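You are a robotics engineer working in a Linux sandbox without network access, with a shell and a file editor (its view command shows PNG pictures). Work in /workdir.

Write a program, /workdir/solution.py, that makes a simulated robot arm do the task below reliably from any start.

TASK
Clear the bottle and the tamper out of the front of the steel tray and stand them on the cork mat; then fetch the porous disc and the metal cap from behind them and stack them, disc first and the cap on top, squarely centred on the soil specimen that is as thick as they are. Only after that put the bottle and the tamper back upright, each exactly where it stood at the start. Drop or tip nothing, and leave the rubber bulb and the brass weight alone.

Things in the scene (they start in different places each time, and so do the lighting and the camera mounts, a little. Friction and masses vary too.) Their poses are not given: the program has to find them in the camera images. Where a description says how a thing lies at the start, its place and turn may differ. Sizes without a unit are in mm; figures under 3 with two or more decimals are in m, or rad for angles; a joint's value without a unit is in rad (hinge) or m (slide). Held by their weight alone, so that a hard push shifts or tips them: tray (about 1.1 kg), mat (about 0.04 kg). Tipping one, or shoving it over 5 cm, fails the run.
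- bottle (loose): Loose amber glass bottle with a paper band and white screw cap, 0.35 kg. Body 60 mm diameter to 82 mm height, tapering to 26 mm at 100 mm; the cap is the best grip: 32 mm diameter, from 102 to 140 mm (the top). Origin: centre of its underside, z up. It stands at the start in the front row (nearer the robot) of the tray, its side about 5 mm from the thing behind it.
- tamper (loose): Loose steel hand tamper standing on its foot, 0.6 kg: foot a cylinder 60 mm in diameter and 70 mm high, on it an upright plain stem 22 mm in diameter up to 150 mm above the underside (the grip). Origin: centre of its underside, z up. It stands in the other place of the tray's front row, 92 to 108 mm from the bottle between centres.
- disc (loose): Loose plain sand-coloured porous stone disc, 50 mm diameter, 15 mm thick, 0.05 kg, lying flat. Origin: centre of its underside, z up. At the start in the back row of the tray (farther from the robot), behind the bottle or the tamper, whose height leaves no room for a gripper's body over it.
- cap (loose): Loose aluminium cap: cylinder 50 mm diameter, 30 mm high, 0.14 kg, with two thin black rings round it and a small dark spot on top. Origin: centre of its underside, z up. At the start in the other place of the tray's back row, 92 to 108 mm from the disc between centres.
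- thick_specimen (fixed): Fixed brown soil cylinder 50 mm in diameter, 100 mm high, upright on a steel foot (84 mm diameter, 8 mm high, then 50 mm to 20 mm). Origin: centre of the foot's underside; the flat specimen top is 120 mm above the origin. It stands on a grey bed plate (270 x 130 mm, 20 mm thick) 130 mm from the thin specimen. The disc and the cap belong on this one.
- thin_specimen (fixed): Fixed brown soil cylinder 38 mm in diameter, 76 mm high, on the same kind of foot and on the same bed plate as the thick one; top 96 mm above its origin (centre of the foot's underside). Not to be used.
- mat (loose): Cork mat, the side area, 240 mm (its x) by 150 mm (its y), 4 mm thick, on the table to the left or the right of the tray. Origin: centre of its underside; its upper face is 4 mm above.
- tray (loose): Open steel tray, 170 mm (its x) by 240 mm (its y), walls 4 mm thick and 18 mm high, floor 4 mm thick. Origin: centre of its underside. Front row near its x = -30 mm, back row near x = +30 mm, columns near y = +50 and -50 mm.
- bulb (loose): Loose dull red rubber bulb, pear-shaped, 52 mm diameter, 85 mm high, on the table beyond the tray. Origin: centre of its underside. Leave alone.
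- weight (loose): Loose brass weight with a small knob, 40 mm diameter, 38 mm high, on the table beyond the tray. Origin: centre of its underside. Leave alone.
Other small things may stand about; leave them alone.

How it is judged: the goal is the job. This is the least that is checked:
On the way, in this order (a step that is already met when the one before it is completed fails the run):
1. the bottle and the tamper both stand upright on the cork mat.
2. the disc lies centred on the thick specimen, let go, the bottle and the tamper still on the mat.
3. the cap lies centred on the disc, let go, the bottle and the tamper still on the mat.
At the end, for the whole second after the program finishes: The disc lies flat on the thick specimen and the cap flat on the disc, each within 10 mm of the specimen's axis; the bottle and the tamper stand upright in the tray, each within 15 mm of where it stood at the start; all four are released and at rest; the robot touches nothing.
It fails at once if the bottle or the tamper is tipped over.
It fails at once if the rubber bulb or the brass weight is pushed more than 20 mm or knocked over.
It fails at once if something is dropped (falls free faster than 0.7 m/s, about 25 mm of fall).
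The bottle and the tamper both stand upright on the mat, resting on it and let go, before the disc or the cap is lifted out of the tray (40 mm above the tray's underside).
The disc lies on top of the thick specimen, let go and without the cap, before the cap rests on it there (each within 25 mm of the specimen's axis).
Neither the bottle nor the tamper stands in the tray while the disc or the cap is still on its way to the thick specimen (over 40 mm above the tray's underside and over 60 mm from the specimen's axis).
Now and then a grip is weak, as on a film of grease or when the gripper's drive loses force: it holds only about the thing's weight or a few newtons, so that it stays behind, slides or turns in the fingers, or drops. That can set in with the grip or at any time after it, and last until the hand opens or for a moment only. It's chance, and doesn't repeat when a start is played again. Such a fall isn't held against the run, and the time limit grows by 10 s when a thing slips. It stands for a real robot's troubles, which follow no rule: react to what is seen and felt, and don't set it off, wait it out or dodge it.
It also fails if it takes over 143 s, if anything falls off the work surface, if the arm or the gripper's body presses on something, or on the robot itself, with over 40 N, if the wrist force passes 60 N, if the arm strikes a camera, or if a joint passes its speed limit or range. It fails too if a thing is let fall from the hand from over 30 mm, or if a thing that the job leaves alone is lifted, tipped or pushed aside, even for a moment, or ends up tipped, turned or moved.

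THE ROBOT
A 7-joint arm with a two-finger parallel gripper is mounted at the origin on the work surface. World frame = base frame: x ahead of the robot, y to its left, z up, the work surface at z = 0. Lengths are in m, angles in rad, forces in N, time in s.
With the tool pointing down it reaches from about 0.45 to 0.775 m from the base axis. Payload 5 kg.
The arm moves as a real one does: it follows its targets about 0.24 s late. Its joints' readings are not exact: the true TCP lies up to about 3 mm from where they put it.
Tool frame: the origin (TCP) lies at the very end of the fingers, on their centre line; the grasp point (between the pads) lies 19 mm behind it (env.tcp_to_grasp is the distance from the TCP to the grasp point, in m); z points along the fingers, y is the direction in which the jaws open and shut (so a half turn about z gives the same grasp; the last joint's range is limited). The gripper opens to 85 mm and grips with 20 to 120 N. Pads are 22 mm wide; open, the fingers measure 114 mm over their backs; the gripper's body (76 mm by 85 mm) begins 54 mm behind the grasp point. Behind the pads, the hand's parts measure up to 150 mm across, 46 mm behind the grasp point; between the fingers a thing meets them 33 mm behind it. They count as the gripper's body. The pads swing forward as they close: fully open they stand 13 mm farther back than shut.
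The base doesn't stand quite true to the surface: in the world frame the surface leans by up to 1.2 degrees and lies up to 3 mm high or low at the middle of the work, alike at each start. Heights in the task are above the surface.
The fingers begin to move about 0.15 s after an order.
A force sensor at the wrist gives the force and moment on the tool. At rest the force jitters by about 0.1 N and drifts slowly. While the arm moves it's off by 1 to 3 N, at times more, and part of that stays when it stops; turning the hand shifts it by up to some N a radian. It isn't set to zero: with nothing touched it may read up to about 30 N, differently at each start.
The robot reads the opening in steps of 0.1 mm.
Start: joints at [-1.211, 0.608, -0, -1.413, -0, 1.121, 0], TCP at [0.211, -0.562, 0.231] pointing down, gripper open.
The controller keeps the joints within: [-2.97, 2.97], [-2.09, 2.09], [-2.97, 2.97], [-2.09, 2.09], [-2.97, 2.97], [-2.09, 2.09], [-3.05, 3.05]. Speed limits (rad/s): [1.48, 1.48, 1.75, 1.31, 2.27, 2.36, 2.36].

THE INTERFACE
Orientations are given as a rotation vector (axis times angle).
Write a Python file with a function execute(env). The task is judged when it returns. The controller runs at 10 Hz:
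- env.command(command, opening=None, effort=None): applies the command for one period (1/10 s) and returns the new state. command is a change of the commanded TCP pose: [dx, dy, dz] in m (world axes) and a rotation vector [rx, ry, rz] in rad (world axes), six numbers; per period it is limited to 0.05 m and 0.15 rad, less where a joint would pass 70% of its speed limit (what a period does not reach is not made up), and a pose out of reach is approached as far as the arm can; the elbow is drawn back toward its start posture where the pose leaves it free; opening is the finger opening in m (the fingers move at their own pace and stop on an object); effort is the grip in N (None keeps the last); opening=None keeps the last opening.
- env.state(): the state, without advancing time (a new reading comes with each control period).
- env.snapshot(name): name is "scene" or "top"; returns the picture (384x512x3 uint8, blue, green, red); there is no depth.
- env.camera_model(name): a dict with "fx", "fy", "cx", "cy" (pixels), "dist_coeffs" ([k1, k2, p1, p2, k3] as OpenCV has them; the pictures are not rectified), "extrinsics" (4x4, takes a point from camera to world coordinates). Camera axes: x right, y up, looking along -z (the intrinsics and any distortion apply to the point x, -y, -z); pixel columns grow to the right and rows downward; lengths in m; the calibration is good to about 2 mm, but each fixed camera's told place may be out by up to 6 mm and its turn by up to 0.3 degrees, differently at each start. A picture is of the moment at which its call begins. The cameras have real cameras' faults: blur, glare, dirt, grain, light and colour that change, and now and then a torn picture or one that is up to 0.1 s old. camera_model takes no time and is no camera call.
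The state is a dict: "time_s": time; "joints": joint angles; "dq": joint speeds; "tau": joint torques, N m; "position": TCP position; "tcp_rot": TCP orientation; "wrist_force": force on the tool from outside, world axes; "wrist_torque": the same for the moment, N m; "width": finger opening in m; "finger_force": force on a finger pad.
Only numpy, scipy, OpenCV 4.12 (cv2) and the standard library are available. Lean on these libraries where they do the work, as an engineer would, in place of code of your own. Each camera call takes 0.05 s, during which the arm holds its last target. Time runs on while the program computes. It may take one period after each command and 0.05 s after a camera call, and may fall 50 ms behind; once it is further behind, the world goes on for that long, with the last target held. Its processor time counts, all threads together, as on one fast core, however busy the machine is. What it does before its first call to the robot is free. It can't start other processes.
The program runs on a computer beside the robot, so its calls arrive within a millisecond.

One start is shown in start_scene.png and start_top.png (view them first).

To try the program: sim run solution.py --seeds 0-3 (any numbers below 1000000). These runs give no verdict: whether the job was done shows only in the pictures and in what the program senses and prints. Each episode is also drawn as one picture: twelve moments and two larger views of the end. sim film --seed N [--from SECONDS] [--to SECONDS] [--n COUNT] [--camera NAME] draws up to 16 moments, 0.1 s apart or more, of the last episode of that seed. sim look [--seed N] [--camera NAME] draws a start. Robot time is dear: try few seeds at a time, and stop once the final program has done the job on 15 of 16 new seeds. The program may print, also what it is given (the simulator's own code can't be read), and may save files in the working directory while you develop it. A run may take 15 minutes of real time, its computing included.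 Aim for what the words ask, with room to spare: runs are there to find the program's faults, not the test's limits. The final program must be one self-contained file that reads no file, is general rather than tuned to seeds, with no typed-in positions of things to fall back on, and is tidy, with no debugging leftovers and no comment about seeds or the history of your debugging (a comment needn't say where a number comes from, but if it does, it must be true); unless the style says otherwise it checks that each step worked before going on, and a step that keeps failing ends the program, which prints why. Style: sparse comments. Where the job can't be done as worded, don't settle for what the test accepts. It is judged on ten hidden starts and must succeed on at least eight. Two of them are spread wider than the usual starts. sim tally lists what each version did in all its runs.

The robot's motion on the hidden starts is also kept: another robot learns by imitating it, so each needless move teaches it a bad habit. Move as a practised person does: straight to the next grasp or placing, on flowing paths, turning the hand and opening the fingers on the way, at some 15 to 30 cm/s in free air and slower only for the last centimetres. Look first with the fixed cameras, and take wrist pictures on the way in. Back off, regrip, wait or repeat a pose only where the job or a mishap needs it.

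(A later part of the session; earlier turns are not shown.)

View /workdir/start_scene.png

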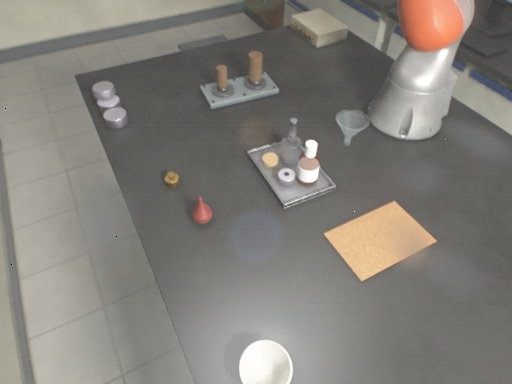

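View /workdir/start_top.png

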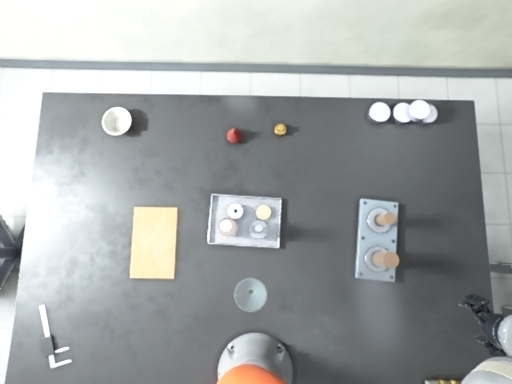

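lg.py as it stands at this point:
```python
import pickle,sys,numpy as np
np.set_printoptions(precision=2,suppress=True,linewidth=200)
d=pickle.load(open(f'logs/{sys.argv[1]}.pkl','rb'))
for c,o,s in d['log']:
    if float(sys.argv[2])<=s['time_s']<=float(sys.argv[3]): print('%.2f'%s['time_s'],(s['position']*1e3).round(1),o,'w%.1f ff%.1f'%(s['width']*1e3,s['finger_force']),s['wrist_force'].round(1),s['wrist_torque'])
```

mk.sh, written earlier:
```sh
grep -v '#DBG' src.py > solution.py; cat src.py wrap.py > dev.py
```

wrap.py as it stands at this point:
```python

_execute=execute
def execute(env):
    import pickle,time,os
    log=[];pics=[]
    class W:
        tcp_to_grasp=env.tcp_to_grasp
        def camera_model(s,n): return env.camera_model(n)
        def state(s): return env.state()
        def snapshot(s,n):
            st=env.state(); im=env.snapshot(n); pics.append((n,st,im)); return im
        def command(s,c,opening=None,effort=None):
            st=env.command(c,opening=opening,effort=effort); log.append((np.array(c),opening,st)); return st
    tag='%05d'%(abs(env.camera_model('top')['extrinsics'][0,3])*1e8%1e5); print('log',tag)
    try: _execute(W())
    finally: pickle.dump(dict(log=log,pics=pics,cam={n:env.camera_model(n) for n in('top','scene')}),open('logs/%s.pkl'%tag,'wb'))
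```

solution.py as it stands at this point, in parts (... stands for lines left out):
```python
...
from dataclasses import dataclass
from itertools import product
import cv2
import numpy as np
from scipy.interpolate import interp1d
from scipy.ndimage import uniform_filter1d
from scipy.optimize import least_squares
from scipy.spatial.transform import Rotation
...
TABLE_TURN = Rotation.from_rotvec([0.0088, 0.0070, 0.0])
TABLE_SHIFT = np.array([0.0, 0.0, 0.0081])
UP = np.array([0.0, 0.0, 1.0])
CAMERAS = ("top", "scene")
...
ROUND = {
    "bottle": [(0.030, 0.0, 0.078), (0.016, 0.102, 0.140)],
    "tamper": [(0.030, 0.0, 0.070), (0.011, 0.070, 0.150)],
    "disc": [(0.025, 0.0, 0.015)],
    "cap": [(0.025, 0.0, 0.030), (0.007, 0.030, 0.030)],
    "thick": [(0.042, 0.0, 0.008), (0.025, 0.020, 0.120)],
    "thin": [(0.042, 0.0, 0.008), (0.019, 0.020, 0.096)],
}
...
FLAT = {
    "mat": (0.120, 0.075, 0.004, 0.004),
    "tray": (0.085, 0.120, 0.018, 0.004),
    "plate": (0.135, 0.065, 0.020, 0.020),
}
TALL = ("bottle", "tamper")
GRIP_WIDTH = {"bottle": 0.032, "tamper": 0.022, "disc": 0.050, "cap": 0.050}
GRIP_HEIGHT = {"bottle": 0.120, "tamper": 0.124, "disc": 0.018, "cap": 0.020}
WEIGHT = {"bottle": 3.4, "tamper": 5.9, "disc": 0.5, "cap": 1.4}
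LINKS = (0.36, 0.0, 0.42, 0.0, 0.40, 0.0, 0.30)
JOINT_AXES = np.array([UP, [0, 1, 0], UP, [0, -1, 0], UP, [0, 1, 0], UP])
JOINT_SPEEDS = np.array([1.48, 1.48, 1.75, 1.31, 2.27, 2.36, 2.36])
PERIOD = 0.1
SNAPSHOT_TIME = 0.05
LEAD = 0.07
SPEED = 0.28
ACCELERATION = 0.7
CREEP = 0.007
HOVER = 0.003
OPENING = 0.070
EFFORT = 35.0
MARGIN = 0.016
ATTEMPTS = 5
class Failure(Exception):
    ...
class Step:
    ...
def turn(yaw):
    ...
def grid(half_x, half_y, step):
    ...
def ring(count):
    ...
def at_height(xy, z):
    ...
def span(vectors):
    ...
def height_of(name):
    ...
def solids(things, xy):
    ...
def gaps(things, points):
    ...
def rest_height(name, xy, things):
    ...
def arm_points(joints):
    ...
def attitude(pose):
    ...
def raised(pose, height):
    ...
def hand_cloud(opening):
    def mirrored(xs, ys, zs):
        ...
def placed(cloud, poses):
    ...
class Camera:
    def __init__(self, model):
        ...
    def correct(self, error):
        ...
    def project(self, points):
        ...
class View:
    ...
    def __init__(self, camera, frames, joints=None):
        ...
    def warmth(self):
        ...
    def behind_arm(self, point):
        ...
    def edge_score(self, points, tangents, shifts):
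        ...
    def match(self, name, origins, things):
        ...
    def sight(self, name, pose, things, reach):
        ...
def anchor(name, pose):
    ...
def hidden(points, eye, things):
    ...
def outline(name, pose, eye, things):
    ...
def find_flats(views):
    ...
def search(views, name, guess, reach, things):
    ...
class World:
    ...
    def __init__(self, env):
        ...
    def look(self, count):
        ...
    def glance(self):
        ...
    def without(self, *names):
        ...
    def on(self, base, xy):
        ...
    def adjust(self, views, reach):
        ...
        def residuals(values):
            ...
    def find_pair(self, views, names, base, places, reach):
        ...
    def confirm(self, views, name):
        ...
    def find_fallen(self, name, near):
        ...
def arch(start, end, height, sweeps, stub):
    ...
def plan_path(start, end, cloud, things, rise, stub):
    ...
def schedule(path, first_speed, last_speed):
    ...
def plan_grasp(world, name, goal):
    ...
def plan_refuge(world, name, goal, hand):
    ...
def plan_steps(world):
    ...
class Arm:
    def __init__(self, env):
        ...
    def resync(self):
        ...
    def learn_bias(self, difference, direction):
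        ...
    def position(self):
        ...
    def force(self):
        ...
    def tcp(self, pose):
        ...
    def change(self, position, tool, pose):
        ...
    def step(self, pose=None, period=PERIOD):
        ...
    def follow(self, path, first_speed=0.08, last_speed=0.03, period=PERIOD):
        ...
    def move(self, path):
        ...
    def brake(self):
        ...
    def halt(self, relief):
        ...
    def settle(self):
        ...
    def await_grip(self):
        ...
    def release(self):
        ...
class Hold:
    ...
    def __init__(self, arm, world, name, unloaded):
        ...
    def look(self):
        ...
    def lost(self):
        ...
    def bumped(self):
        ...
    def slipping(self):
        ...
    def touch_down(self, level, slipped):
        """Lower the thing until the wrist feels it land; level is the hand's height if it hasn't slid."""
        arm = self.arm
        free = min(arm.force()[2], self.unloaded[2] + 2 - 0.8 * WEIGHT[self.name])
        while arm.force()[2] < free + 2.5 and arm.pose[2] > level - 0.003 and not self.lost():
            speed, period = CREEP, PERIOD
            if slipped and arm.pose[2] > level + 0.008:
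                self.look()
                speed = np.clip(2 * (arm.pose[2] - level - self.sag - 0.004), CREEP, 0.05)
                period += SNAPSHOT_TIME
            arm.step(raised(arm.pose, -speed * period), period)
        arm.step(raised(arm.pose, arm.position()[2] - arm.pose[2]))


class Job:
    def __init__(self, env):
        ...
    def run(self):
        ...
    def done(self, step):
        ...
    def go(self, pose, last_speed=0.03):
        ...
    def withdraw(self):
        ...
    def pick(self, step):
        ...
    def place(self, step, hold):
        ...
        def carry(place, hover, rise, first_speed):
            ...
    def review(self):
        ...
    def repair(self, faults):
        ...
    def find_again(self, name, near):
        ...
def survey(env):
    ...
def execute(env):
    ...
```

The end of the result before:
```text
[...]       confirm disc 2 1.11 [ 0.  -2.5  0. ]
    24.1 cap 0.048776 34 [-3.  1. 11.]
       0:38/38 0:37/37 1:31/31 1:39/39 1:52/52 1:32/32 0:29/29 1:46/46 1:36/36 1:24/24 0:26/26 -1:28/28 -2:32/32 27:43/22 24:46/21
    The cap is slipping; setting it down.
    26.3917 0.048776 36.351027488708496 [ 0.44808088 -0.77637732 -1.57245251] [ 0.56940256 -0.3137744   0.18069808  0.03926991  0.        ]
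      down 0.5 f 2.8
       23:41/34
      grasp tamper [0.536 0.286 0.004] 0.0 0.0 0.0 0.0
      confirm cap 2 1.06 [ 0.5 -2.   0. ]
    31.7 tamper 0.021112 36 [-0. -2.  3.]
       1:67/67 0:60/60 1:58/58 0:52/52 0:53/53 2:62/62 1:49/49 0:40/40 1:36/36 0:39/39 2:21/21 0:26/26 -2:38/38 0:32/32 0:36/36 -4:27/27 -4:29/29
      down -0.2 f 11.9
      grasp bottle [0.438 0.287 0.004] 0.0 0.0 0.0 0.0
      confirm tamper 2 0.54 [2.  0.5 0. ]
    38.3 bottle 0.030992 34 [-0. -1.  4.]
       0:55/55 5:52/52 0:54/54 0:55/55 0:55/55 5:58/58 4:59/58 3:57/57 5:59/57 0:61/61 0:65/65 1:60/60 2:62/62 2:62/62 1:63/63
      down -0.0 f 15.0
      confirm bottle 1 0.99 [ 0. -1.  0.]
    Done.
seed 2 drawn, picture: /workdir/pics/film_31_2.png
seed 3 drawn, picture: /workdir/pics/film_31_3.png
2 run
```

```bash
cd /workdir; wc -l src.py; sed -i "s/pics.append((n,st,im))/pics.append((n,st,im.copy()))/; s/pics=pics,/pics=[(n,s,cv2.imencode('.jpg',i,[1,97,cv2.IMWRITE_JPEG_SAMPLING_FACTOR,cv2.IMWRITE_JPEG_SAMPLING_FACTOR_444])[1]) for n,s,i in pics],holds=HOLDS,/" wrap.py
cat >> wrap.py <<'E'
HOLDS=[]
_hi,_hl=Hold.__init__,Hold.look
def hi(s,arm,world,name,*a):
    c=world.cameras['scene']; HOLDS.append(dict(name=name,things={k:v.copy() for k,v in world.things.items()},eye=c.eye,axes=c.axes,pose=arm.pose,fr=[(arm.state['time_s'],arm.position())])); _hi(s,arm,world,name,*a)
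def hl(s):
    HOLDS[-1]['fr'].append((s.arm.state['time_s'],s.arm.position())); _hl(s)
Hold.__init__,Hold.look=hi,hl
E
python3 - <<'E'
s=open('src.py').read()
s=s.replace("speed, period = CREEP, PERIOD\n","speed, period = CREEP if arm.pose[2] > level + 0.0015 else CREEP / 2, PERIOD\n")
open('src.py','w').write(s)
E
rm logs/*; sh mk.sh; sim run dev.py --seeds 8-11
cat > hv.py <<'E'
import pickle,glob,cv2,numpy as np,src
rows=[]
for f in sorted(glob.glob('logs/*.pkl')):
    d=pickle.load(open(f,'rb')); P=[(s['time_s'],i) for n,s,i in d['pics'] if n=='scene']
    for h in d['holds']:
        if h['name'] in src.TALL: continue
        c=src.Camera(d['cam']['scene']); c.eye,c.axes=h['eye'],h['axes']; r=[]
        for k in np.linspace(0,len(h['fr'])-1,9).astype(int):
            t,p=h['fr'][k]; im=cv2.imdecode(min(P,key=lambda a:abs(a[0]-t))[1],1)
            r.append(cv2.resize(cv2.getRectSubPix(im,(66,66),tuple(c.project(p))),None,fx=3,fy=3,interpolation=cv2.INTER_CUBIC))
        rows.append(np.hstack(r))
cv2.imwrite('pics/h.png',np.vstack(rows[:9]))
E
python3 hv.py
```

View /workdir/pics/h.png

```text
896 src.py
seed 8: ran (51.59 s, 0.59 s of it while the program computed)
  peaks (forces smoothed over 0.04 s; joint_speed as a share of its limit): {'wrist_N': 15.4, 'joint_speed': 0.36}
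  printed:
    log 02502
      grasp bottle [ 0.525 -0.031  0.004] 0.0 0.0 0.0 0.0
    4.9 bottle 0.030992 34 [-0.  0.  5.]
       -1:48/48 -1:55/55 -1:54/54 -1:66/66 -1:69/69 -2:62/62 -2:59/59 -3:47/47 -1:44/44 -1:54/54 -1:54/54 -1:56/56 0:47/47 2:53/53 2:53/53
      down 0.5 f 10.3
      grasp tamper [0.52  0.061 0.004] 0.0 0.0 0.0 0.0
      confirm bottle 2 0.92 [-1. -2.  0.]
    11.2 tamper 0.021112 36 [-1. -1.  3.]
       0:54/54 0:43/43 -1:38/38 -1:41/41 0:46/46 -1:43/43 0:51/51 0:52/52 0:57/57 0:45/45 -2:52/52 -2:57/57 -3:58/58 -2:56/56 -3:59/59 0:61/61 0:59/59
      down 0.2 f 4.8
      grasp disc [ 0.586 -0.022  0.004] 0.0 0.0 0.0 0.0
      confirm tamper 1 0.98 [-2.   0.5  0. ]
    17.7 disc 0.048464 37 [ 0.  1. -1.]
      
    The disc is slipping; setting it down.
    17.8917 0.04992 1.3306535594165325 [-0.33309396  0.13079916 -1.31785998] [ 0.58552865 -0.02132895  0.02820419  0.11780972  0.        ]
      down -2.7 f -0.1
       -1:41/41
      grasp disc [ 0.586 -0.022  0.004] 0.0 0.0 0.0 0.0
    21.2 disc 0.048568 35 [-0. -0.  8.]
       0:37/37 0:46/46 0:49/49 -4:41/41 2:38/38 -4:45/45 -4:42/42 -4:28/28 -4:30/30 -4:27/27 11:28/19 11:24/22 -4:30/30 0:22/22 -4:37/37 -4:41/41 -4:40/40 -4:39/39 -4:33/33
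      down -0.1 f 10.6
      grasp cap [0.575 0.078 0.004] 0.0 0.0 0.0 0.0
      confirm disc 2 1.32 [0.  2.5 0. ]
    27.9 cap 0.048776 37 [ 0. -0. -1.]
      
    The cap is slipping; setting it down.
    28.0917 0.049712 6.190705373883247 [ 0.0098327  -0.54589579 -0.83777826] [0.57533521 0.07930733 0.03020473 0.11780972 0.        ]
      down -2.6 f 0.8
       2:60/60
      grasp cap [0.575 0.078 0.004] 0.0 0.0 0.0 0.001
    31.4 cap 0.048776 35 [-2. -0.  7.]
       0:60/60 -1:52/52 0:45/45 0:48/48 1:67/67 1:71/71 1:70/70 2:65/65 1:51/51 1:54/54 1:56/56 2:70/70 2:81/81 3:85/85 2:84/84 3:89/89 2:89/89
      down -0.2 f 9.5
      grasp tamper [ 0.445 -0.285  0.004] 0.0 0.0 0.0 0.0
      confirm cap 2 1.38 [0.5 1.  0. ]
    38.9 tamper 0.021112 36 [-0.  2.  4.]
       2:52/52 0:55/55 0:54/54 0:55/55 2:58/58 0:54/54 0:50/50 -1:50/50 0:51/51 1:42/42 0:45/45 1:50/50 3:43/43 2:55/55 1:53/53 1:51/51 2:59/59
      down -0.0 f 9.3
      grasp bottle [ 0.546 -0.296  0.004] 0.0 0.0 0.0 0.0
      confirm tamper 2 0.7 [1.5 1.  0. ]
    45.6 bottle 0.030992 34 [0. 0. 1.]
       2:53/53 0:52/52 0:56/56 -1:57/57 0:52/52 9:39/38 -4:47/47 -4:55/55 -4:58/58 -1:60/60 0:60/60 0:56/56 2:50/50 1:49/49 1:48/48
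      down -0.3 f 8.0
      confirm bottle 1 0.76 [1.  0.5 0. ]
    Done.
seed 9: ran (51.99 s, 0.64 s of it while the program computed)
  peaks (forces smoothed over 0.04 s; joint_speed as a share of its limit): {'wrist_N': 13.35, 'joint_speed': 0.35}
  printed:
    log 50512
      grasp bottle [ 0.594 -0.113  0.004] 0.0 0.0 0.0 0.0
    4.9 bottle 0.030992 34 [-0.  0.  4.]
       0:56/56 0:59/59 0:66/66 0:72/72 -2:72/72 -3:65/65 0:53/53 -1:51/51 -1:51/51 0:54/54 -1:57/57 1:56/56 0:50/50 3:48/48
      down 0.4 f 9.2
      grasp tamper [ 0.583 -0.017  0.004] 0.0 0.0 0.0 0.0
      confirm bottle 2 0.92 [-1.5  5.   0. ]
    10.9 tamper 0.021112 35 [ 0. -0.  5.]
       0:50/50 0:51/51 0:48/48 0:52/52 0:51/51 1:50/50 0:60/60 3:48/48 2:56/56 1:58/58 -1:57/57 1:56/56 1:54/54 -1:62/62 2:50/50 2:56/56 2:55/55
      down 0.3 f 7.2
      grasp disc [ 0.642 -0.014  0.004] 0.0 0.0 0.0 0.0
      confirm tamper 1 0.71 [0.  0.5 0. ]
    17.6 disc 0.048568 35 [-1.  0.  9.]
       0:50/50 -1:52/52 0:51/51
    The disc is slipping; setting it down.
    18.2083 0.0494 10.083687901496887 [-0.63531616 -0.3799557  -2.42278834] [ 0.64054501 -0.00921497  0.09481459  0.10471976  0.        ]
      down -2.5 f 1.1
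       0:54/54 4:49/49 0:52/52 4:50/50 1:49/49 2:47/47 0:51/51 1:51/51 1:51/51 0:54/54 0:54/54 0:55/55
      confirm disc 1 0.51 [ 0.5 -2.   0. ]
      grasp disc [ 0.643 -0.016  0.004] 0.0 0.0 0.0 0.0
    23.3 disc 0.048568 35 [-0.  1.  6.]
       0:54/54 0:52/52 0:48/48 -4:49/49 -4:46/46 -4:51/51 -4:51/51 -4:35/35 -4:35/35 0:46/46 6:37/36 4:42/41 4:38/38 4:38/38 3:44/44 4:40/39 5:43/41 -2:49/49 -4:37/37 -4:40/40
      down -0.1 f 9.7
      grasp cap [ 0.652 -0.108  0.004] 0.0 0.0 0.0 0.0
      confirm disc 2 1.23 [-0.5 -2.   0. ]
    31.0 cap 0.048776 35 [-2.  2. 10.]
       27:43/33 26:49/28 24:37/30 1:34/34 3:46/46 2:24/24 2:23/23 0:33/33 -1:32/32 -1:49/49 -2:52/52 -1:57/57 -1:55/55 -1:57/57 -2:58/58 0:65/65 -2:71/71 -1:80/80 -1:94/94 -1:101/101 -1:105/105 -1:99/99 -1:105/105
      down -0.0 f 3.0
      grasp tamper [ 0.479 -0.337  0.004] 0.0 0.0 0.0 0.0
      confirm cap 2 1.34 [-0.5 -1.5  0. ]
    39.7 tamper 0.021112 36 [ 0. -1.  2.]
       0:64/64 0:64/64 0:57/57 -2:63/63 -2:63/63 -4:59/59 0:52/52 -3:54/54 -3:52/52 -3:51/51 -4:59/59 -2:45/45 -3:41/41 -2:53/53 0:47/47 -1:46/46 0:54/54
      down -0.0 f 7.4
      grasp bottle [ 0.577 -0.346  0.004] 0.0 0.0 0.0 0.0
      confirm tamper 2 0.49 [-0.5  1.5  0. ]
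    46.3 bottle 0.030992 34 [-0. -1.  2.]
       0:51/51 0:50/50 -3:56/56 -4:59/59 -4:55/55 0:45/45 -4:47/47 -4:58/58 0:63/63 -4:72/72 -4:69/69 0:68/68 0:65/65 -4:65/65
      down -0.1 f 3.8
      confirm bottle 1 0.97 [1.  0.5 0. ]
    Done.
seed 10: ran (48.55 s, 0.6 s of it while the program computed)
  peaks (forces smoothed over 0.04 s; joint_speed as a share of its limit): {'wrist_N': 17.92, 'joint_speed': 0.39}
  printed:
    log 98719
      grasp tamper [ 0.484 -0.024  0.004] 0.0 0.0 0.0 0.0
    4.8 tamper 0.021008 39 [-0. -0.  0.]
       0:44/44 0:42/42 -1:49/49 0:56/56 0:47/47 -2:38/38 -2:45/45 0:45/45 -2:57/57 -2:61/61 0:62/62 0:64/64 0:64/64 0:63/63
      down 0.2 f 6.0
      grasp bottle [ 0.469 -0.122  0.004] 0.0 0.0 0.0 0.0
      confirm tamper 2 0.87 [-0.5  3.5  0. ]
    11.0 bottle 0.030992 34 [-1. -0.  5.]
       -1:55/55 0:52/52 -1:48/48 -1:57/57 0:52/52 -2:52/52 -3:58/58 -1:55/55 -2:53/53 -1:56/56 1:55/55 0:50/50 0:49/49 0:47/47 0:56/56 0:52/52 0:52/52
      down 0.0 f 8.4
      grasp disc [ 0.529 -0.13   0.004] 0.0 0.0 0.0 0.0
      confirm bottle 2 0.99 [0.5 1.  0. ]
    17.8 disc 0.048464 37 [-0. -0. -0.]
      
    The disc is slipping; setting it down.
    17.95 0.049816 1.8563507683575153 [ 0.39198263 -0.59230297 -0.43615068] [ 0.52934877 -0.12934443  0.0282037  -0.14398966  0.        ]
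      down -2.7 f -0.0
       0:24/24
      confirm disc 1 0.3 [ 8.5 11.5  0. ]
      grasp disc [ 0.529 -0.13   0.004] 0.0 0.0 0.0 0.0
    21.3 disc 0.048568 35 [-1.  0.  9.]
       1:21/21 0:29/29 0:28/28 1:26/26 3:32/32 0:48/48 0:27/27 4:10/10 4:40/39 3:39/39 2:53/53 2:69/69 1:65/65 2:65/65 2:62/62 1:65/65 2:65/65
      down -0.1 f 13.3
      grasp cap [ 0.542 -0.03   0.004] 0.0 0.0 0.0 0.0
      confirm disc 1 1.37 [0. 0. 0.]
    28.0 cap 0.04888 34 [-3.  0. 14.]
       0:26/26 0:23/23 0:19/19 -2:31/31 0:36/36 4:36/35 -2:10/10 -1:24/24 10:33/29 26:24/17 -2:17/17 22:24/24 26:20/18 27:45/23 27:36/28 27:32/10 27:38/22
    The cap is slipping; setting it down.
    30.55 0.048776 36.3519161939621 [-0.11465948 -0.01707575 -2.03156928] [ 0.38206014 -0.33641369  0.18119126 -0.14398966  0.        ]
      down 0.1 f 6.3
       27:32/21
      grasp bottle [0.409 0.235 0.004] 0.0 0.0 0.0 0.0
      confirm cap 2 1.1 [-0.5 -1.5  0. ]
    36.1 bottle 0.030992 34 [-0. -1.  5.]
       1:52/52 0:55/55 0:52/52 0:46/46 0:43/43 1:60/60 2:58/58 0:61/61 4:56/56 2:56/56 0:60/60 0:54/54 0:54/54 0:53/53 0:50/50 1:53/53 1:56/56
      down 0.2 f 14.9
      grasp tamper [0.507 0.222 0.004] 0.0 0.0 0.0 0.0
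      confirm bottle 2 1.01 [ 0.  -1.5  0. ]
    42.9 tamper 0.021112 35 [-1. -1.  4.]
       2:72/72 2:61/61 0:62/62 0:61/61 1:58/58 0:47/47 2:47/47 0:38/38 2:45/45 2:47/47 1:51/51 1:49/49 2:44/44 2:41/41
      down -0.0 f 10.0
      confirm tamper 1 0.76 [1.  2.5 0. ]
    Done.
seed 11: ran (46.33 s, 0.62 s of it while the program computed)
  peaks (forces smoothed over 0.04 s; joint_speed as a share of its limit): {'wrist_N': 20.41, 'joint_speed': 0.48}
  printed:
    log 14502
      grasp tamper [ 0.399 -0.158  0.004] 0.0 0.0 0.1 0.006
    4.3 tamper 0.021112 38 [0. 1. 0.]
       -1:25/25 -1:25/25 1:24/24 0:50/50 0:45/45 0:38/38 1:48/48 0:36/36 0:44/44 0:41/41 0:46/46 1:45/45 -1:47/47 0:49/49 0:52/52
      down 0.4 f 10.3
      grasp bottle [ 0.418 -0.056  0.004] 0.0 0.0 0.1 0.006
      confirm tamper 2 0.86 [ 0.  -1.5  0. ]
    10.6 bottle 0.030992 34 [-0. -0.  7.]
       0:49/49 0:54/54 -1:56/56 0:61/61 -1:55/55 -1:54/54 -2:53/53 7:48/46 6:49/47 0:50/50 8:56/51 2:56/56 3:56/56 2:62/62 4:62/62 5:60/59 4:56/55 2:54/54
      down 0.8 f 7.8
      grasp disc [ 0.476 -0.074  0.004] 0.0 0.0 0.0 0.0
      confirm bottle 2 0.95 [ 0.5 -0.5  0. ]
    17.1 disc 0.048568 34 [-2. -0. 15.]
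       0:40/40 0:43/43 -3:45/45 -2:47/47 -2:44/44 -3:47/47 -4:47/47 -4:38/38 -4:33/33 -4:55/55 -4:67/67 -4:62/62 -4:63/63 -4:62/62 -4:55/55 -4:50/50 -4:47/47 -4:50/50 -4:42/42
      down -0.2 f 14.0
      grasp cap [ 0.457 -0.166  0.004] 0.0 0.0 0.0 0.0
      confirm disc 2 1.19 [-0.5  1.   0. ]
    24.5 cap 0.048776 34 [-3.  1. 11.]
       0:31/31 0:28/28 0:35/35 0:36/36 1:34/34 2:25/25 1:15/15 0:21/21 0:25/25 0:30/30 0:46/46 0:38/38 0:42/42 0:52/52 0:56/56 -1:59/59 0:55/55 -1:59/59 -1:66/66 0:55/55 0:63/63 -1:62/62
      down -0.3 f 6.8
      grasp bottle [ 0.488 -0.399  0.004] 0.0 0.0 0.1 0.006
      confirm cap 2 1.22 [-1.5  0.   0. ]
    33.2 bottle 0.030992 34 [0. 1. 3.]
       1:52/52 -1:51/51 0:54/54 -3:56/56 -2:57/57 -2:58/58 -3:52/52 -2:52/52 0:47/47 0:50/50 1:56/56 -3:53/53 0:51/51 -4:55/55 -4:57/57 -4:63/63 -4:58/58 -4:54/54 -4:58/58
      down -0.6 f 12.6
      grasp tamper [ 0.387 -0.401  0.004] 0.0 0.0 0.1 0.006
      confirm bottle 2 0.96 [-1.  0.  0.]
    40.4 tamper 0.021112 35 [0. 2. 5.]
       0:47/47 0:49/49 -2:47/47 1:38/38 0:52/52 0:43/43 0:44/44 -1:42/42 0:44/44 -1:44/44 0:41/41 -1:28/28 -1:20/20 0:20/20 0:17/17
      down -0.3 f 10.4
      confirm tamper 1 0.61 [0.5 0.5 0. ]
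    Done.
seed 8 drawn, picture: /workdir/pics/film_35_8.png
seed 9 drawn, picture: /workdir/pics/film_35_9.png
seed 10 drawn, picture: /workdir/pics/film_35_10.png
seed 11 drawn, picture: /workdir/pics/film_35_11.png
4 run
```

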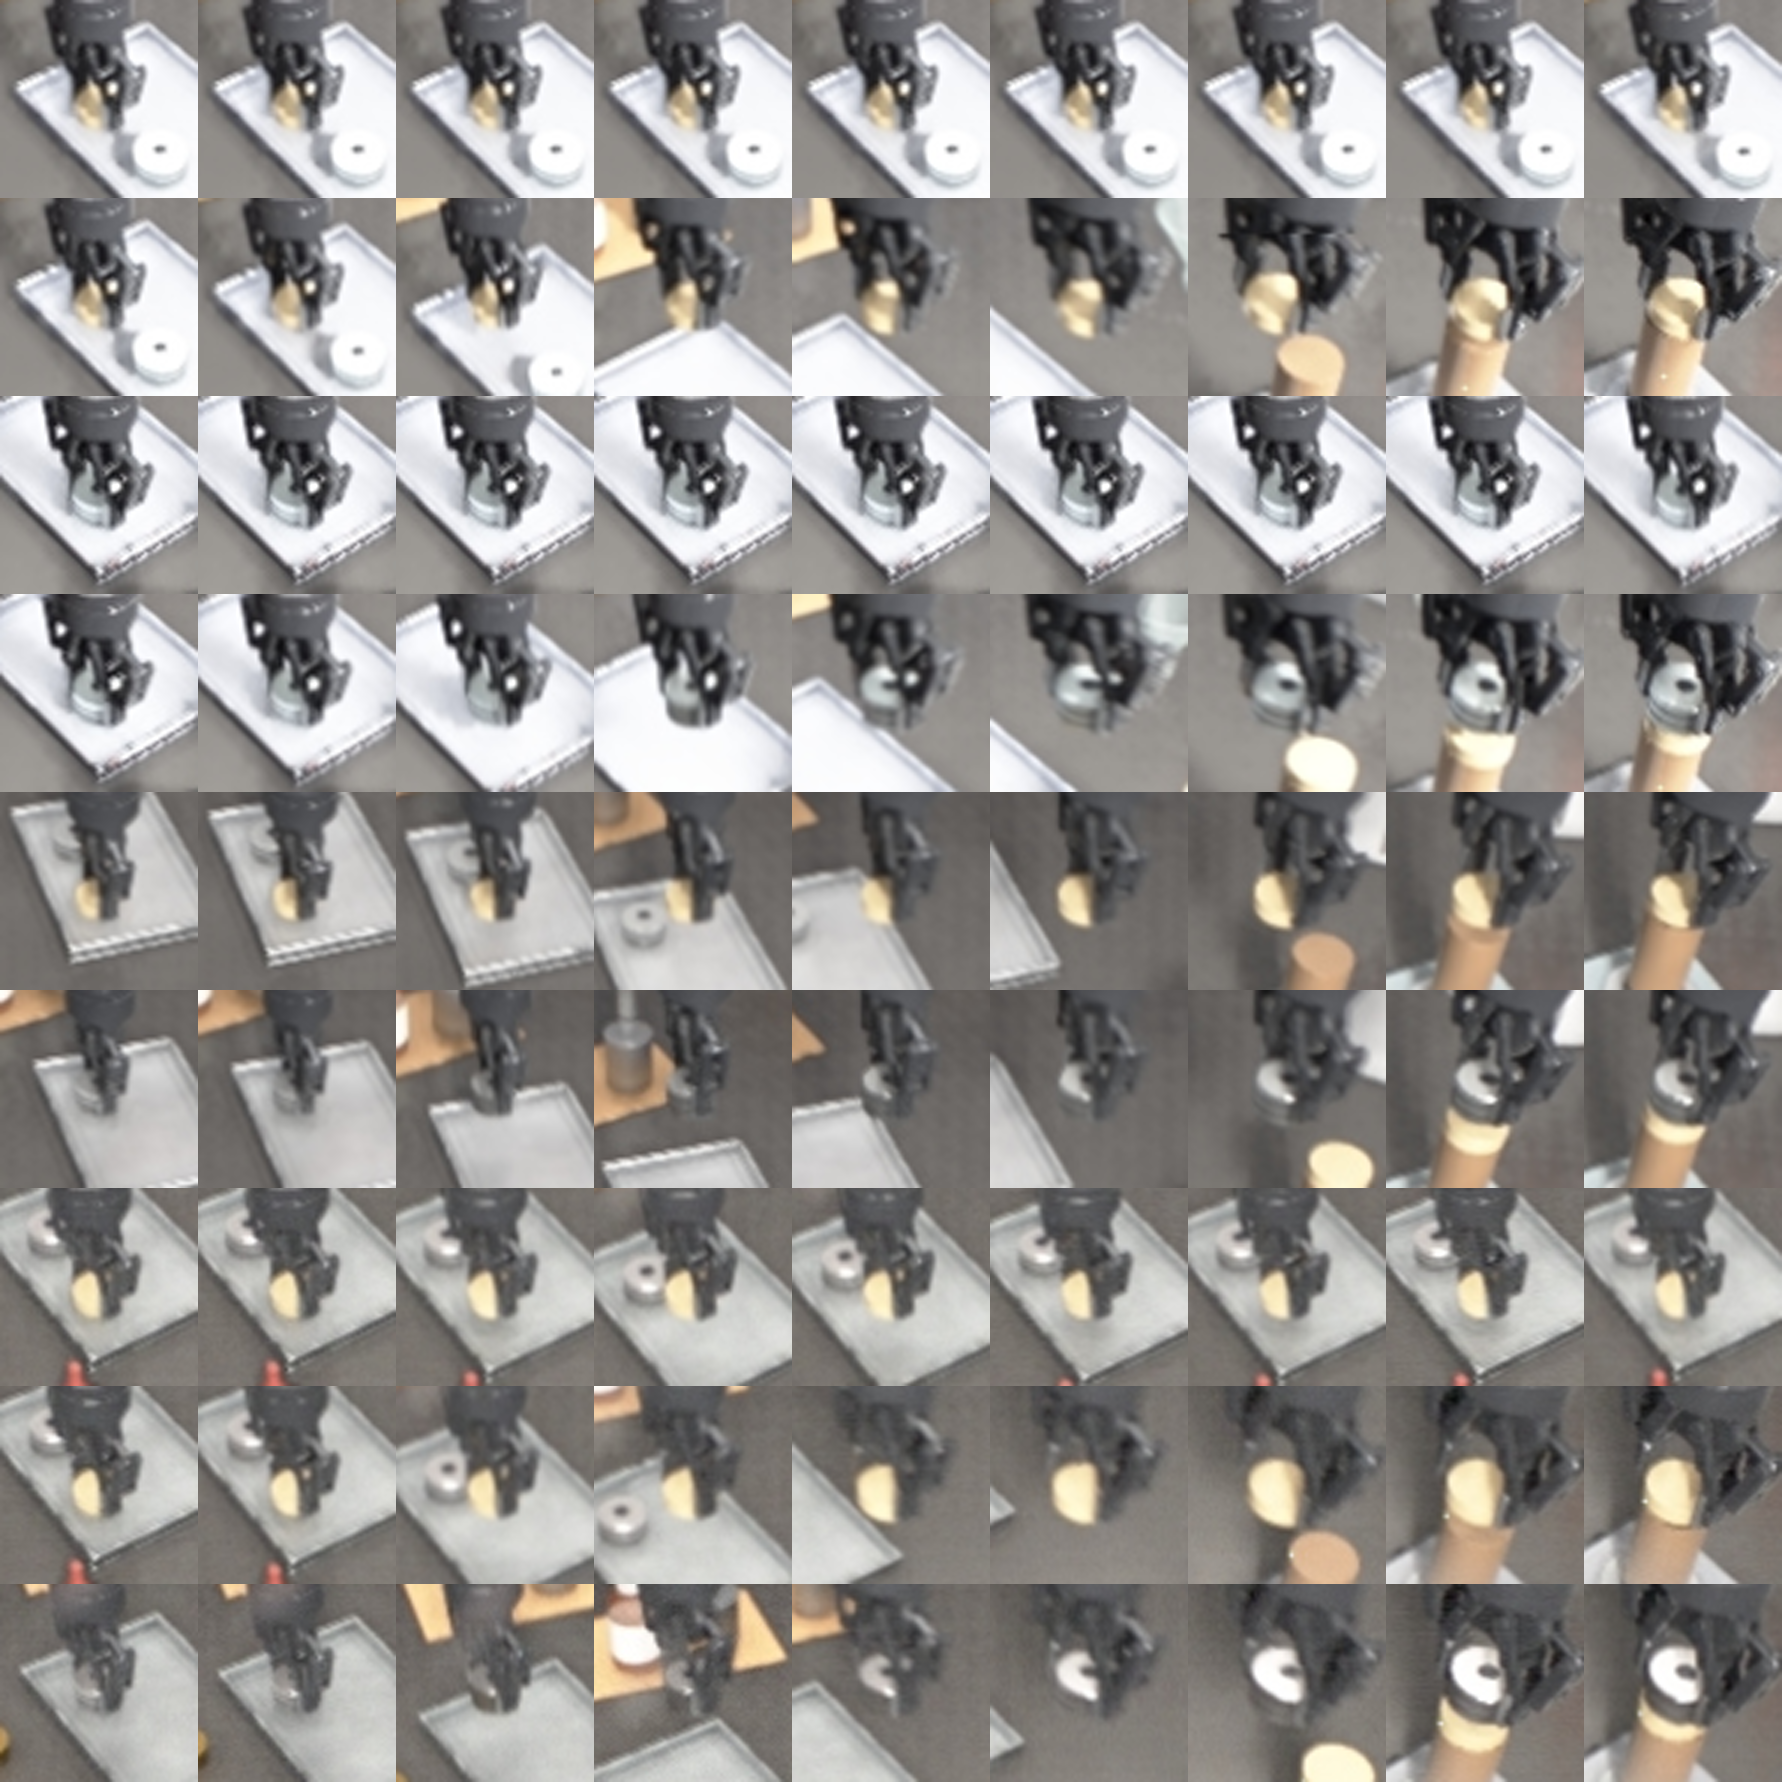

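```bash
cd /workdir; python3 lg.py 02502 17.0 21.4; python3 lg.py 02502 27.4 29; python3 lg.py 50512 17.3 20.5; python3 - <<'E'
import pickle,glob,numpy as np
for f in sorted(glob.glob('logs/*.pkl')):
    d=pickle.load(open(f,'rb'))
    for h in d['holds']:
        S=[s for c,o,s in d['log'] if h['fr'][0][0]<=s['time_s']<=h['fr'][-1][0]]
        print(h['name'],''.join(str(int(5+round((s['width']-S[0]['width'])/.000104)))[-1] for s in S),'%.1f %.1f'%(min(s['finger_force'] for s in S),max(s['finger_force'] for s in S)))
E
```

```text
17.04 [585.5 -20.1  17. ] 0.07 w70.0 ff0.0 [ 0.5  1.5 11.6] [ 0.09  0.17 -0.02]
17.14 [585.4 -19.9  11.4] 0.07 w70.0 ff0.0 [ 0.7  1.6 11.2] [ 0.09  0.17 -0.03]
17.24 [585.3 -19.9   8.6] 0.07 w70.0 ff0.0 [ 0.3  0.9 11.6] [ 0.09  0.17 -0.02]
17.34 [585.3 -19.8   7.6] 0.042 w70.0 ff0.0 [ 0.5  1.1 11.5] [ 0.09  0.17 -0.02]
17.64 [585.5 -19.9   7.4] 0.042 w48.6 ff34.6 [-1.2  0.7 21.3] [ 0.05  0.54 -0.01]
17.74 [585.5 -19.9   7.4] 0.042 w48.5 ff37.1 [ 0.6  1.5 10.6] [ 0.08  0.16 -0.02]
17.89 [585.3 -19.8   7.4] 0.042 w49.9 ff1.3 [-0.   1.  10.3] [ 0.08  0.17 -0.02]
17.99 [585.3 -19.9  10. ] 0.042 w49.9 ff1.0 [ 0.5  1.  11.8] [ 0.11  0.17 -0.02]
18.14 [585.5 -20.2  12.5] 0.042 w49.9 ff0.8 [ 0.2  1.1 11.5] [ 0.1   0.17 -0.02]
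18.24 [585.5 -20.2  12.6] 0.042 w49.8 ff1.1 [ 0.7  1.1 11.6] [ 0.11  0.17 -0.02]
18.34 [585.4 -20.2  12.2] 0.042 w49.8 ff1.2 [ 0.4  1.2 11.2] [ 0.11  0.17 -0.03]
18.44 [585.4 -20.2  11.6] 0.042 w49.8 ff1.2 [ 0.7  1.1 11.5] [ 0.1   0.17 -0.03]
18.54 [585.4 -20.2  10.9] 0.042 w49.8 ff1.3 [ 0.7  1.1 11.6] [ 0.11  0.18 -0.03]
18.64 [585.4 -20.2  10.2] 0.042 w49.8 ff1.4 [ 0.7  1.2 11.4] [ 0.1   0.17 -0.02]
18.74 [585.4 -20.2   9.6] 0.042 w49.9 ff1.1 [ 0.3  1.3 11.6] [ 0.1   0.17 -0.02]
18.84 [585.4 -20.3   8.9] 0.042 w49.9 ff1.2 [ 0.2  1.3 11.6] [ 0.09  0.17 -0.02]
18.94 [585.4 -20.2   8.4] 0.042 w49.9 ff1.1 [ 0.2  1.2 11.7] [ 0.09  0.18 -0.02]
19.04 [585.4 -20.2   8. ] 0.042 w49.9 ff1.1 [ 0.3  0.8 11.8] [ 0.09  0.17 -0.02]
19.14 [585.4 -20.2   7.6] 0.042 w49.9 ff1.1 [ 0.2  0.8 11.8] [ 0.08  0.17 -0.02]
19.24 [585.4 -20.2   7.2] 0.042 w49.9 ff1.1 [ 0.1  1.3 12. ] [ 0.09  0.17 -0.02]
19.34 [585.4 -20.2   6.9] 0.042 w49.9 ff1.1 [ 0.4  1.  11.9] [ 0.09  0.18 -0.02]
19.44 [585.4 -20.2   6.5] 0.042 w49.9 ff1.1 [ 0.3  1.3 12.1] [ 0.08  0.17 -0.03]
19.54 [585.4 -20.2   6.2] 0.042 w49.9 ff1.1 [ 0.6  1.  12. ] [ 0.08  0.17 -0.02]
19.64 [585.4 -20.2   5.9] 0.042 w49.9 ff1.1 [ 0.5  1.3 11.9] [ 0.08  0.17 -0.02]
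19.74 [585.4 -20.2   5.5] 0.042 w49.9 ff1.1 [ 0.   1.3 11.9] [ 0.08  0.17 -0.02]
19.84 [585.4 -20.2   5.2] 0.042 w49.9 ff1.1 [ 0.1  1.2 11.9] [ 0.08  0.17 -0.01]
19.94 [585.4 -20.2   4.8] 0.042 w49.9 ff1.1 [ 0.1  1.2 11.8] [ 0.07  0.17 -0.02]
20.04 [585.4 -20.2   4.4] 0.042 w49.9 ff1.1 [ 0.1  1.2 11.7] [ 0.07  0.18 -0.02]
20.14 [585.5 -20.2   4.3] 0.042 w50.3 ff1.9 [-0.   0.9 15.4] [ 0.16  0.19 -0.02]
20.24 [585.6 -20.    4.6] 0.07 w48.7 ff37.3 [-0.7  3.2 19.6] [0.77 0.4  0.02]
20.34 [585.5 -20.1   4.5] 0.07 w54.6 ff0.0 [ 0.   0.6 11.7] [ 0.08  0.18 -0.01]
20.44 [585.4 -20.2   4.5] 0.07 w68.7 ff0.0 [-0.2  0.9 11.6] [ 0.08  0.17 -0.01]
20.64 [585.4 -20.2   4.6] 0.07 w70.0 ff0.0 [ 0.   0.8 11.1] [ 0.09  0.17 -0.01]
20.74 [585.4 -20.2   5.9] 0.07 w70.0 ff0.0 [-0.   1.1 11.4] [ 0.08  0.17 -0.02]
20.84 [585.4 -20.2   6.8] 0.042 w70.0 ff0.0 [ 0.2  1.  11.7] [ 0.09  0.18 -0.02]
20.94 [585.4 -20.2   7. ] 0.042 w64.2 ff0.0 [ 0.5  1.2 11.7] [ 0.09  0.17 -0.01]
21.04 [585.4 -20.2   7.1] 0.042 w49.5 ff5.3 [-0.5  1.5 16.5] [ 0.01  0.23 -0.02]
21.14 [585.6 -20.2   7.4] 0.042 w48.6 ff34.8 [-0.5  0.6 19.3] [ 0.1   0.41 -0.01]
21.24 [585.6 -20.2   7.3] 0.042 w48.6 ff34.8 [-0.5  0.7 19.2] [ 0.1   0.38 -0.02]
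21.39 [585.5 -20.2   7.5] 0.042 w48.5 ff36.1 [ 0.2  1.  10.1] [ 0.09  0.17 -0.02]
27.44 [575.3  79.5  11. ] 0.07 w70.0 ff0.0 [ 0.3  1.1 11.2] [ 0.09  0.17 -0.02]
27.54 [575.3  79.5  10.4] 0.042 w70.0 ff0.0 [ 0.6  0.9 11.7] [ 0.09  0.18 -0.02]
27.84 [575.4  79.4  10.3] 0.042 w48.8 ff34.4 [-1.6 -0.7 21.7] [-0.2   0.67 -0.02]
27.94 [575.4  79.4  10.3] 0.042 w48.8 ff36.6 [ 0.8  0.8 10.1] [ 0.09  0.13 -0.02]
28.09 [575.2  79.5  10.3] 0.042 w49.7 ff6.2 [ 0.4  0.5 10.3] [ 0.06  0.16 -0.01]
28.19 [575.3  79.5  13. ] 0.042 w49.7 ff5.5 [ 0.4  1.3 11.5] [ 0.2   0.2  -0.01]
28.34 [575.5  78.6  15.4] 0.042 w49.7 ff4.9 [ 0.3  1.2 11.2] [ 0.19  0.18 -0.02]
28.44 [575.5  78.4  15.5] 0.042 w49.7 ff5.0 [ 0.2  2.1 12.1] [ 0.31  0.19 -0.02]
28.54 [575.5  78.4  15.1] 0.042 w49.7 ff5.1 [ 0.2  2.2 11.8] [ 0.31  0.19 -0.02]
28.64 [575.5  78.3  14.5] 0.042 w49.7 ff5.7 [-0.1  2.3 12.2] [ 0.33  0.2  -0.02]
28.74 [575.5  78.3  13.9] 0.042 w49.7 ff5.8 [-0.1  2.  12.1] [ 0.35  0.2  -0.02]
28.84 [575.5  78.4  13.2] 0.042 w49.7 ff6.0 [ 0.1  2.2 12.4] [ 0.33  0.19 -0.02]
28.94 [575.5  78.4  12.5] 0.042 w49.7 ff6.2 [ 0.5  2.2 12.3] [ 0.34  0.2  -0.02]
17.51 [643.1 -18.8   7. ] 0.042 w48.6 ff34.9 [-8.5 -4.7 -1.8] [-0.02  0.05  0.16]
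17.61 [643.2 -18.8   7. ] 0.042 w48.6 ff35.0 [-8.3 -4.8 -1.5] [-0.01  0.08  0.16]
17.76 [643.1 -18.9   7.2] 0.042 w48.5 ff36.1 [ -7.3  -5.1 -11.3] [-0.09 -0.21  0.15]
17.91 [642.9 -18.9  11.7] 0.042 w48.5 ff36.1 [ -7.9  -4.7 -11.9] [-0.09 -0.22  0.16]
18.06 [643.  -19.   21.9] 0.042 w48.5 ff36.1 [ -7.2  -5.  -13. ] [-0.1  -0.23  0.16]
18.21 [643.1 -18.6  40.4] 0.042 w49.4 ff10.1 [ -7.9  -5.3 -13.1] [-0.12 -0.23  0.16]
18.31 [642.9 -17.3  59.9] 0.042 w49.5 ff9.3 [-8.  -3.2 -7.9] [-0.07 -0.22  0.15]
18.46 [643.4 -18.1  72.1] 0.042 w49.5 ff9.3 [-7.5 -5.  -9.3] [-0.1  -0.22  0.16]
18.61 [643.5 -19.1  66. ] 0.042 w49.5 ff9.3 [-7.6 -4.6 -9.8] [-0.09 -0.22  0.16]
18.76 [643.4 -19.4  51.6] 0.042 w49.5 ff9.3 [ -7.6  -5.1 -11.3] [-0.09 -0.22  0.16]
18.91 [643.2 -19.4  39.4] 0.042 w49.5 ff9.3 [ -7.5  -4.1 -11.1] [-0.09 -0.21  0.17]
19.06 [643.1 -19.3  32. ] 0.042 w49.5 ff9.3 [ -7.1  -5.4 -10.8] [-0.09 -0.22  0.16]
19.21 [643.1 -19.3  27.9] 0.042 w49.5 ff9.3 [ -7.6  -4.8 -10.9] [-0.09 -0.22  0.16]
19.36 [643.1 -19.2  25.7] 0.042 w49.5 ff9.3 [ -7.1  -4.7 -10.8] [-0.09 -0.22  0.16]
19.56 [643.1 -19.2  24.5] 0.042 w49.5 ff9.3 [ -7.4  -5.  -10.4] [-0.09 -0.22  0.15]
19.71 [643.1 -19.2  21.7] 0.042 w49.5 ff9.3 [ -7.7  -4.8 -11. ] [-0.09 -0.22  0.16]
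19.86 [643.  -19.2  18.5] 0.042 w49.5 ff9.3 [ -7.3  -4.2 -10.9] [-0.09 -0.22  0.15]
20.01 [643.  -19.2  16.2] 0.042 w49.5 ff9.3 [ -7.5  -4.9 -11. ] [-0.1  -0.22  0.16]
20.11 [643.  -19.2  15. ] 0.042 w49.5 ff9.3 [ -7.5  -4.8 -11.1] [-0.1  -0.22  0.16]
20.21 [643.  -19.1  14. ] 0.042 w49.5 ff9.3 [ -7.4  -4.8 -10.9] [-0.09 -0.22  0.15]
20.31 [643.  -19.2  13.3] 0.042 w49.5 ff9.3 [ -7.4  -4.8 -10.7] [-0.09 -0.22  0.16]
20.41 [643.  -19.2  12.5] 0.042 w49.5 ff9.3 [ -7.3  -4.3 -10.7] [-0.09 -0.22  0.16]
bottle 5555555555555555 34.2 34.9
tamper 555555555555555555 34.5 35.5
disc 599 1.0 37.1
disc 54444444444444444444 34.8 36.2
cap 544 5.5 36.6
cap 555555555555555555 34.8 36.4
tamper 555555555555555555 34.7 35.8
bottle 5555555555555555 34.4 34.9
tamper 5555555555555555 37.2 37.8
bottle 5555444444444444444 34.0 34.9
disc 54444444444444444444 33.7 36.2
cap 55555555555555555555555 34.2 36.4
bottle 55555555555555555555 34.4 35.0
tamper 5555555555555555 34.4 34.8
bottle 555555555555555 34.3 35.0
tamper 555555555555555555 34.4 34.9
disc 5444344444444444 9.3 36.1
disc 544444444444444444444 35.2 36.2
cap 555555555555555555555555 34.7 36.4
tamper 555555555555555555 35.5 36.2
bottle 555555555555555 34.4 35.0
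tamper 555555555555555 38.5 39.2
bottle 555555555555555555 34.2 34.9
disc 588 1.5 37.4
disc 544444444444444444 34.6 36.2
cap 5444444444444444444 34.0 36.4
bottle 555555555555555555 34.2 34.9
tamper 555555555555555 34.4 34.8
```

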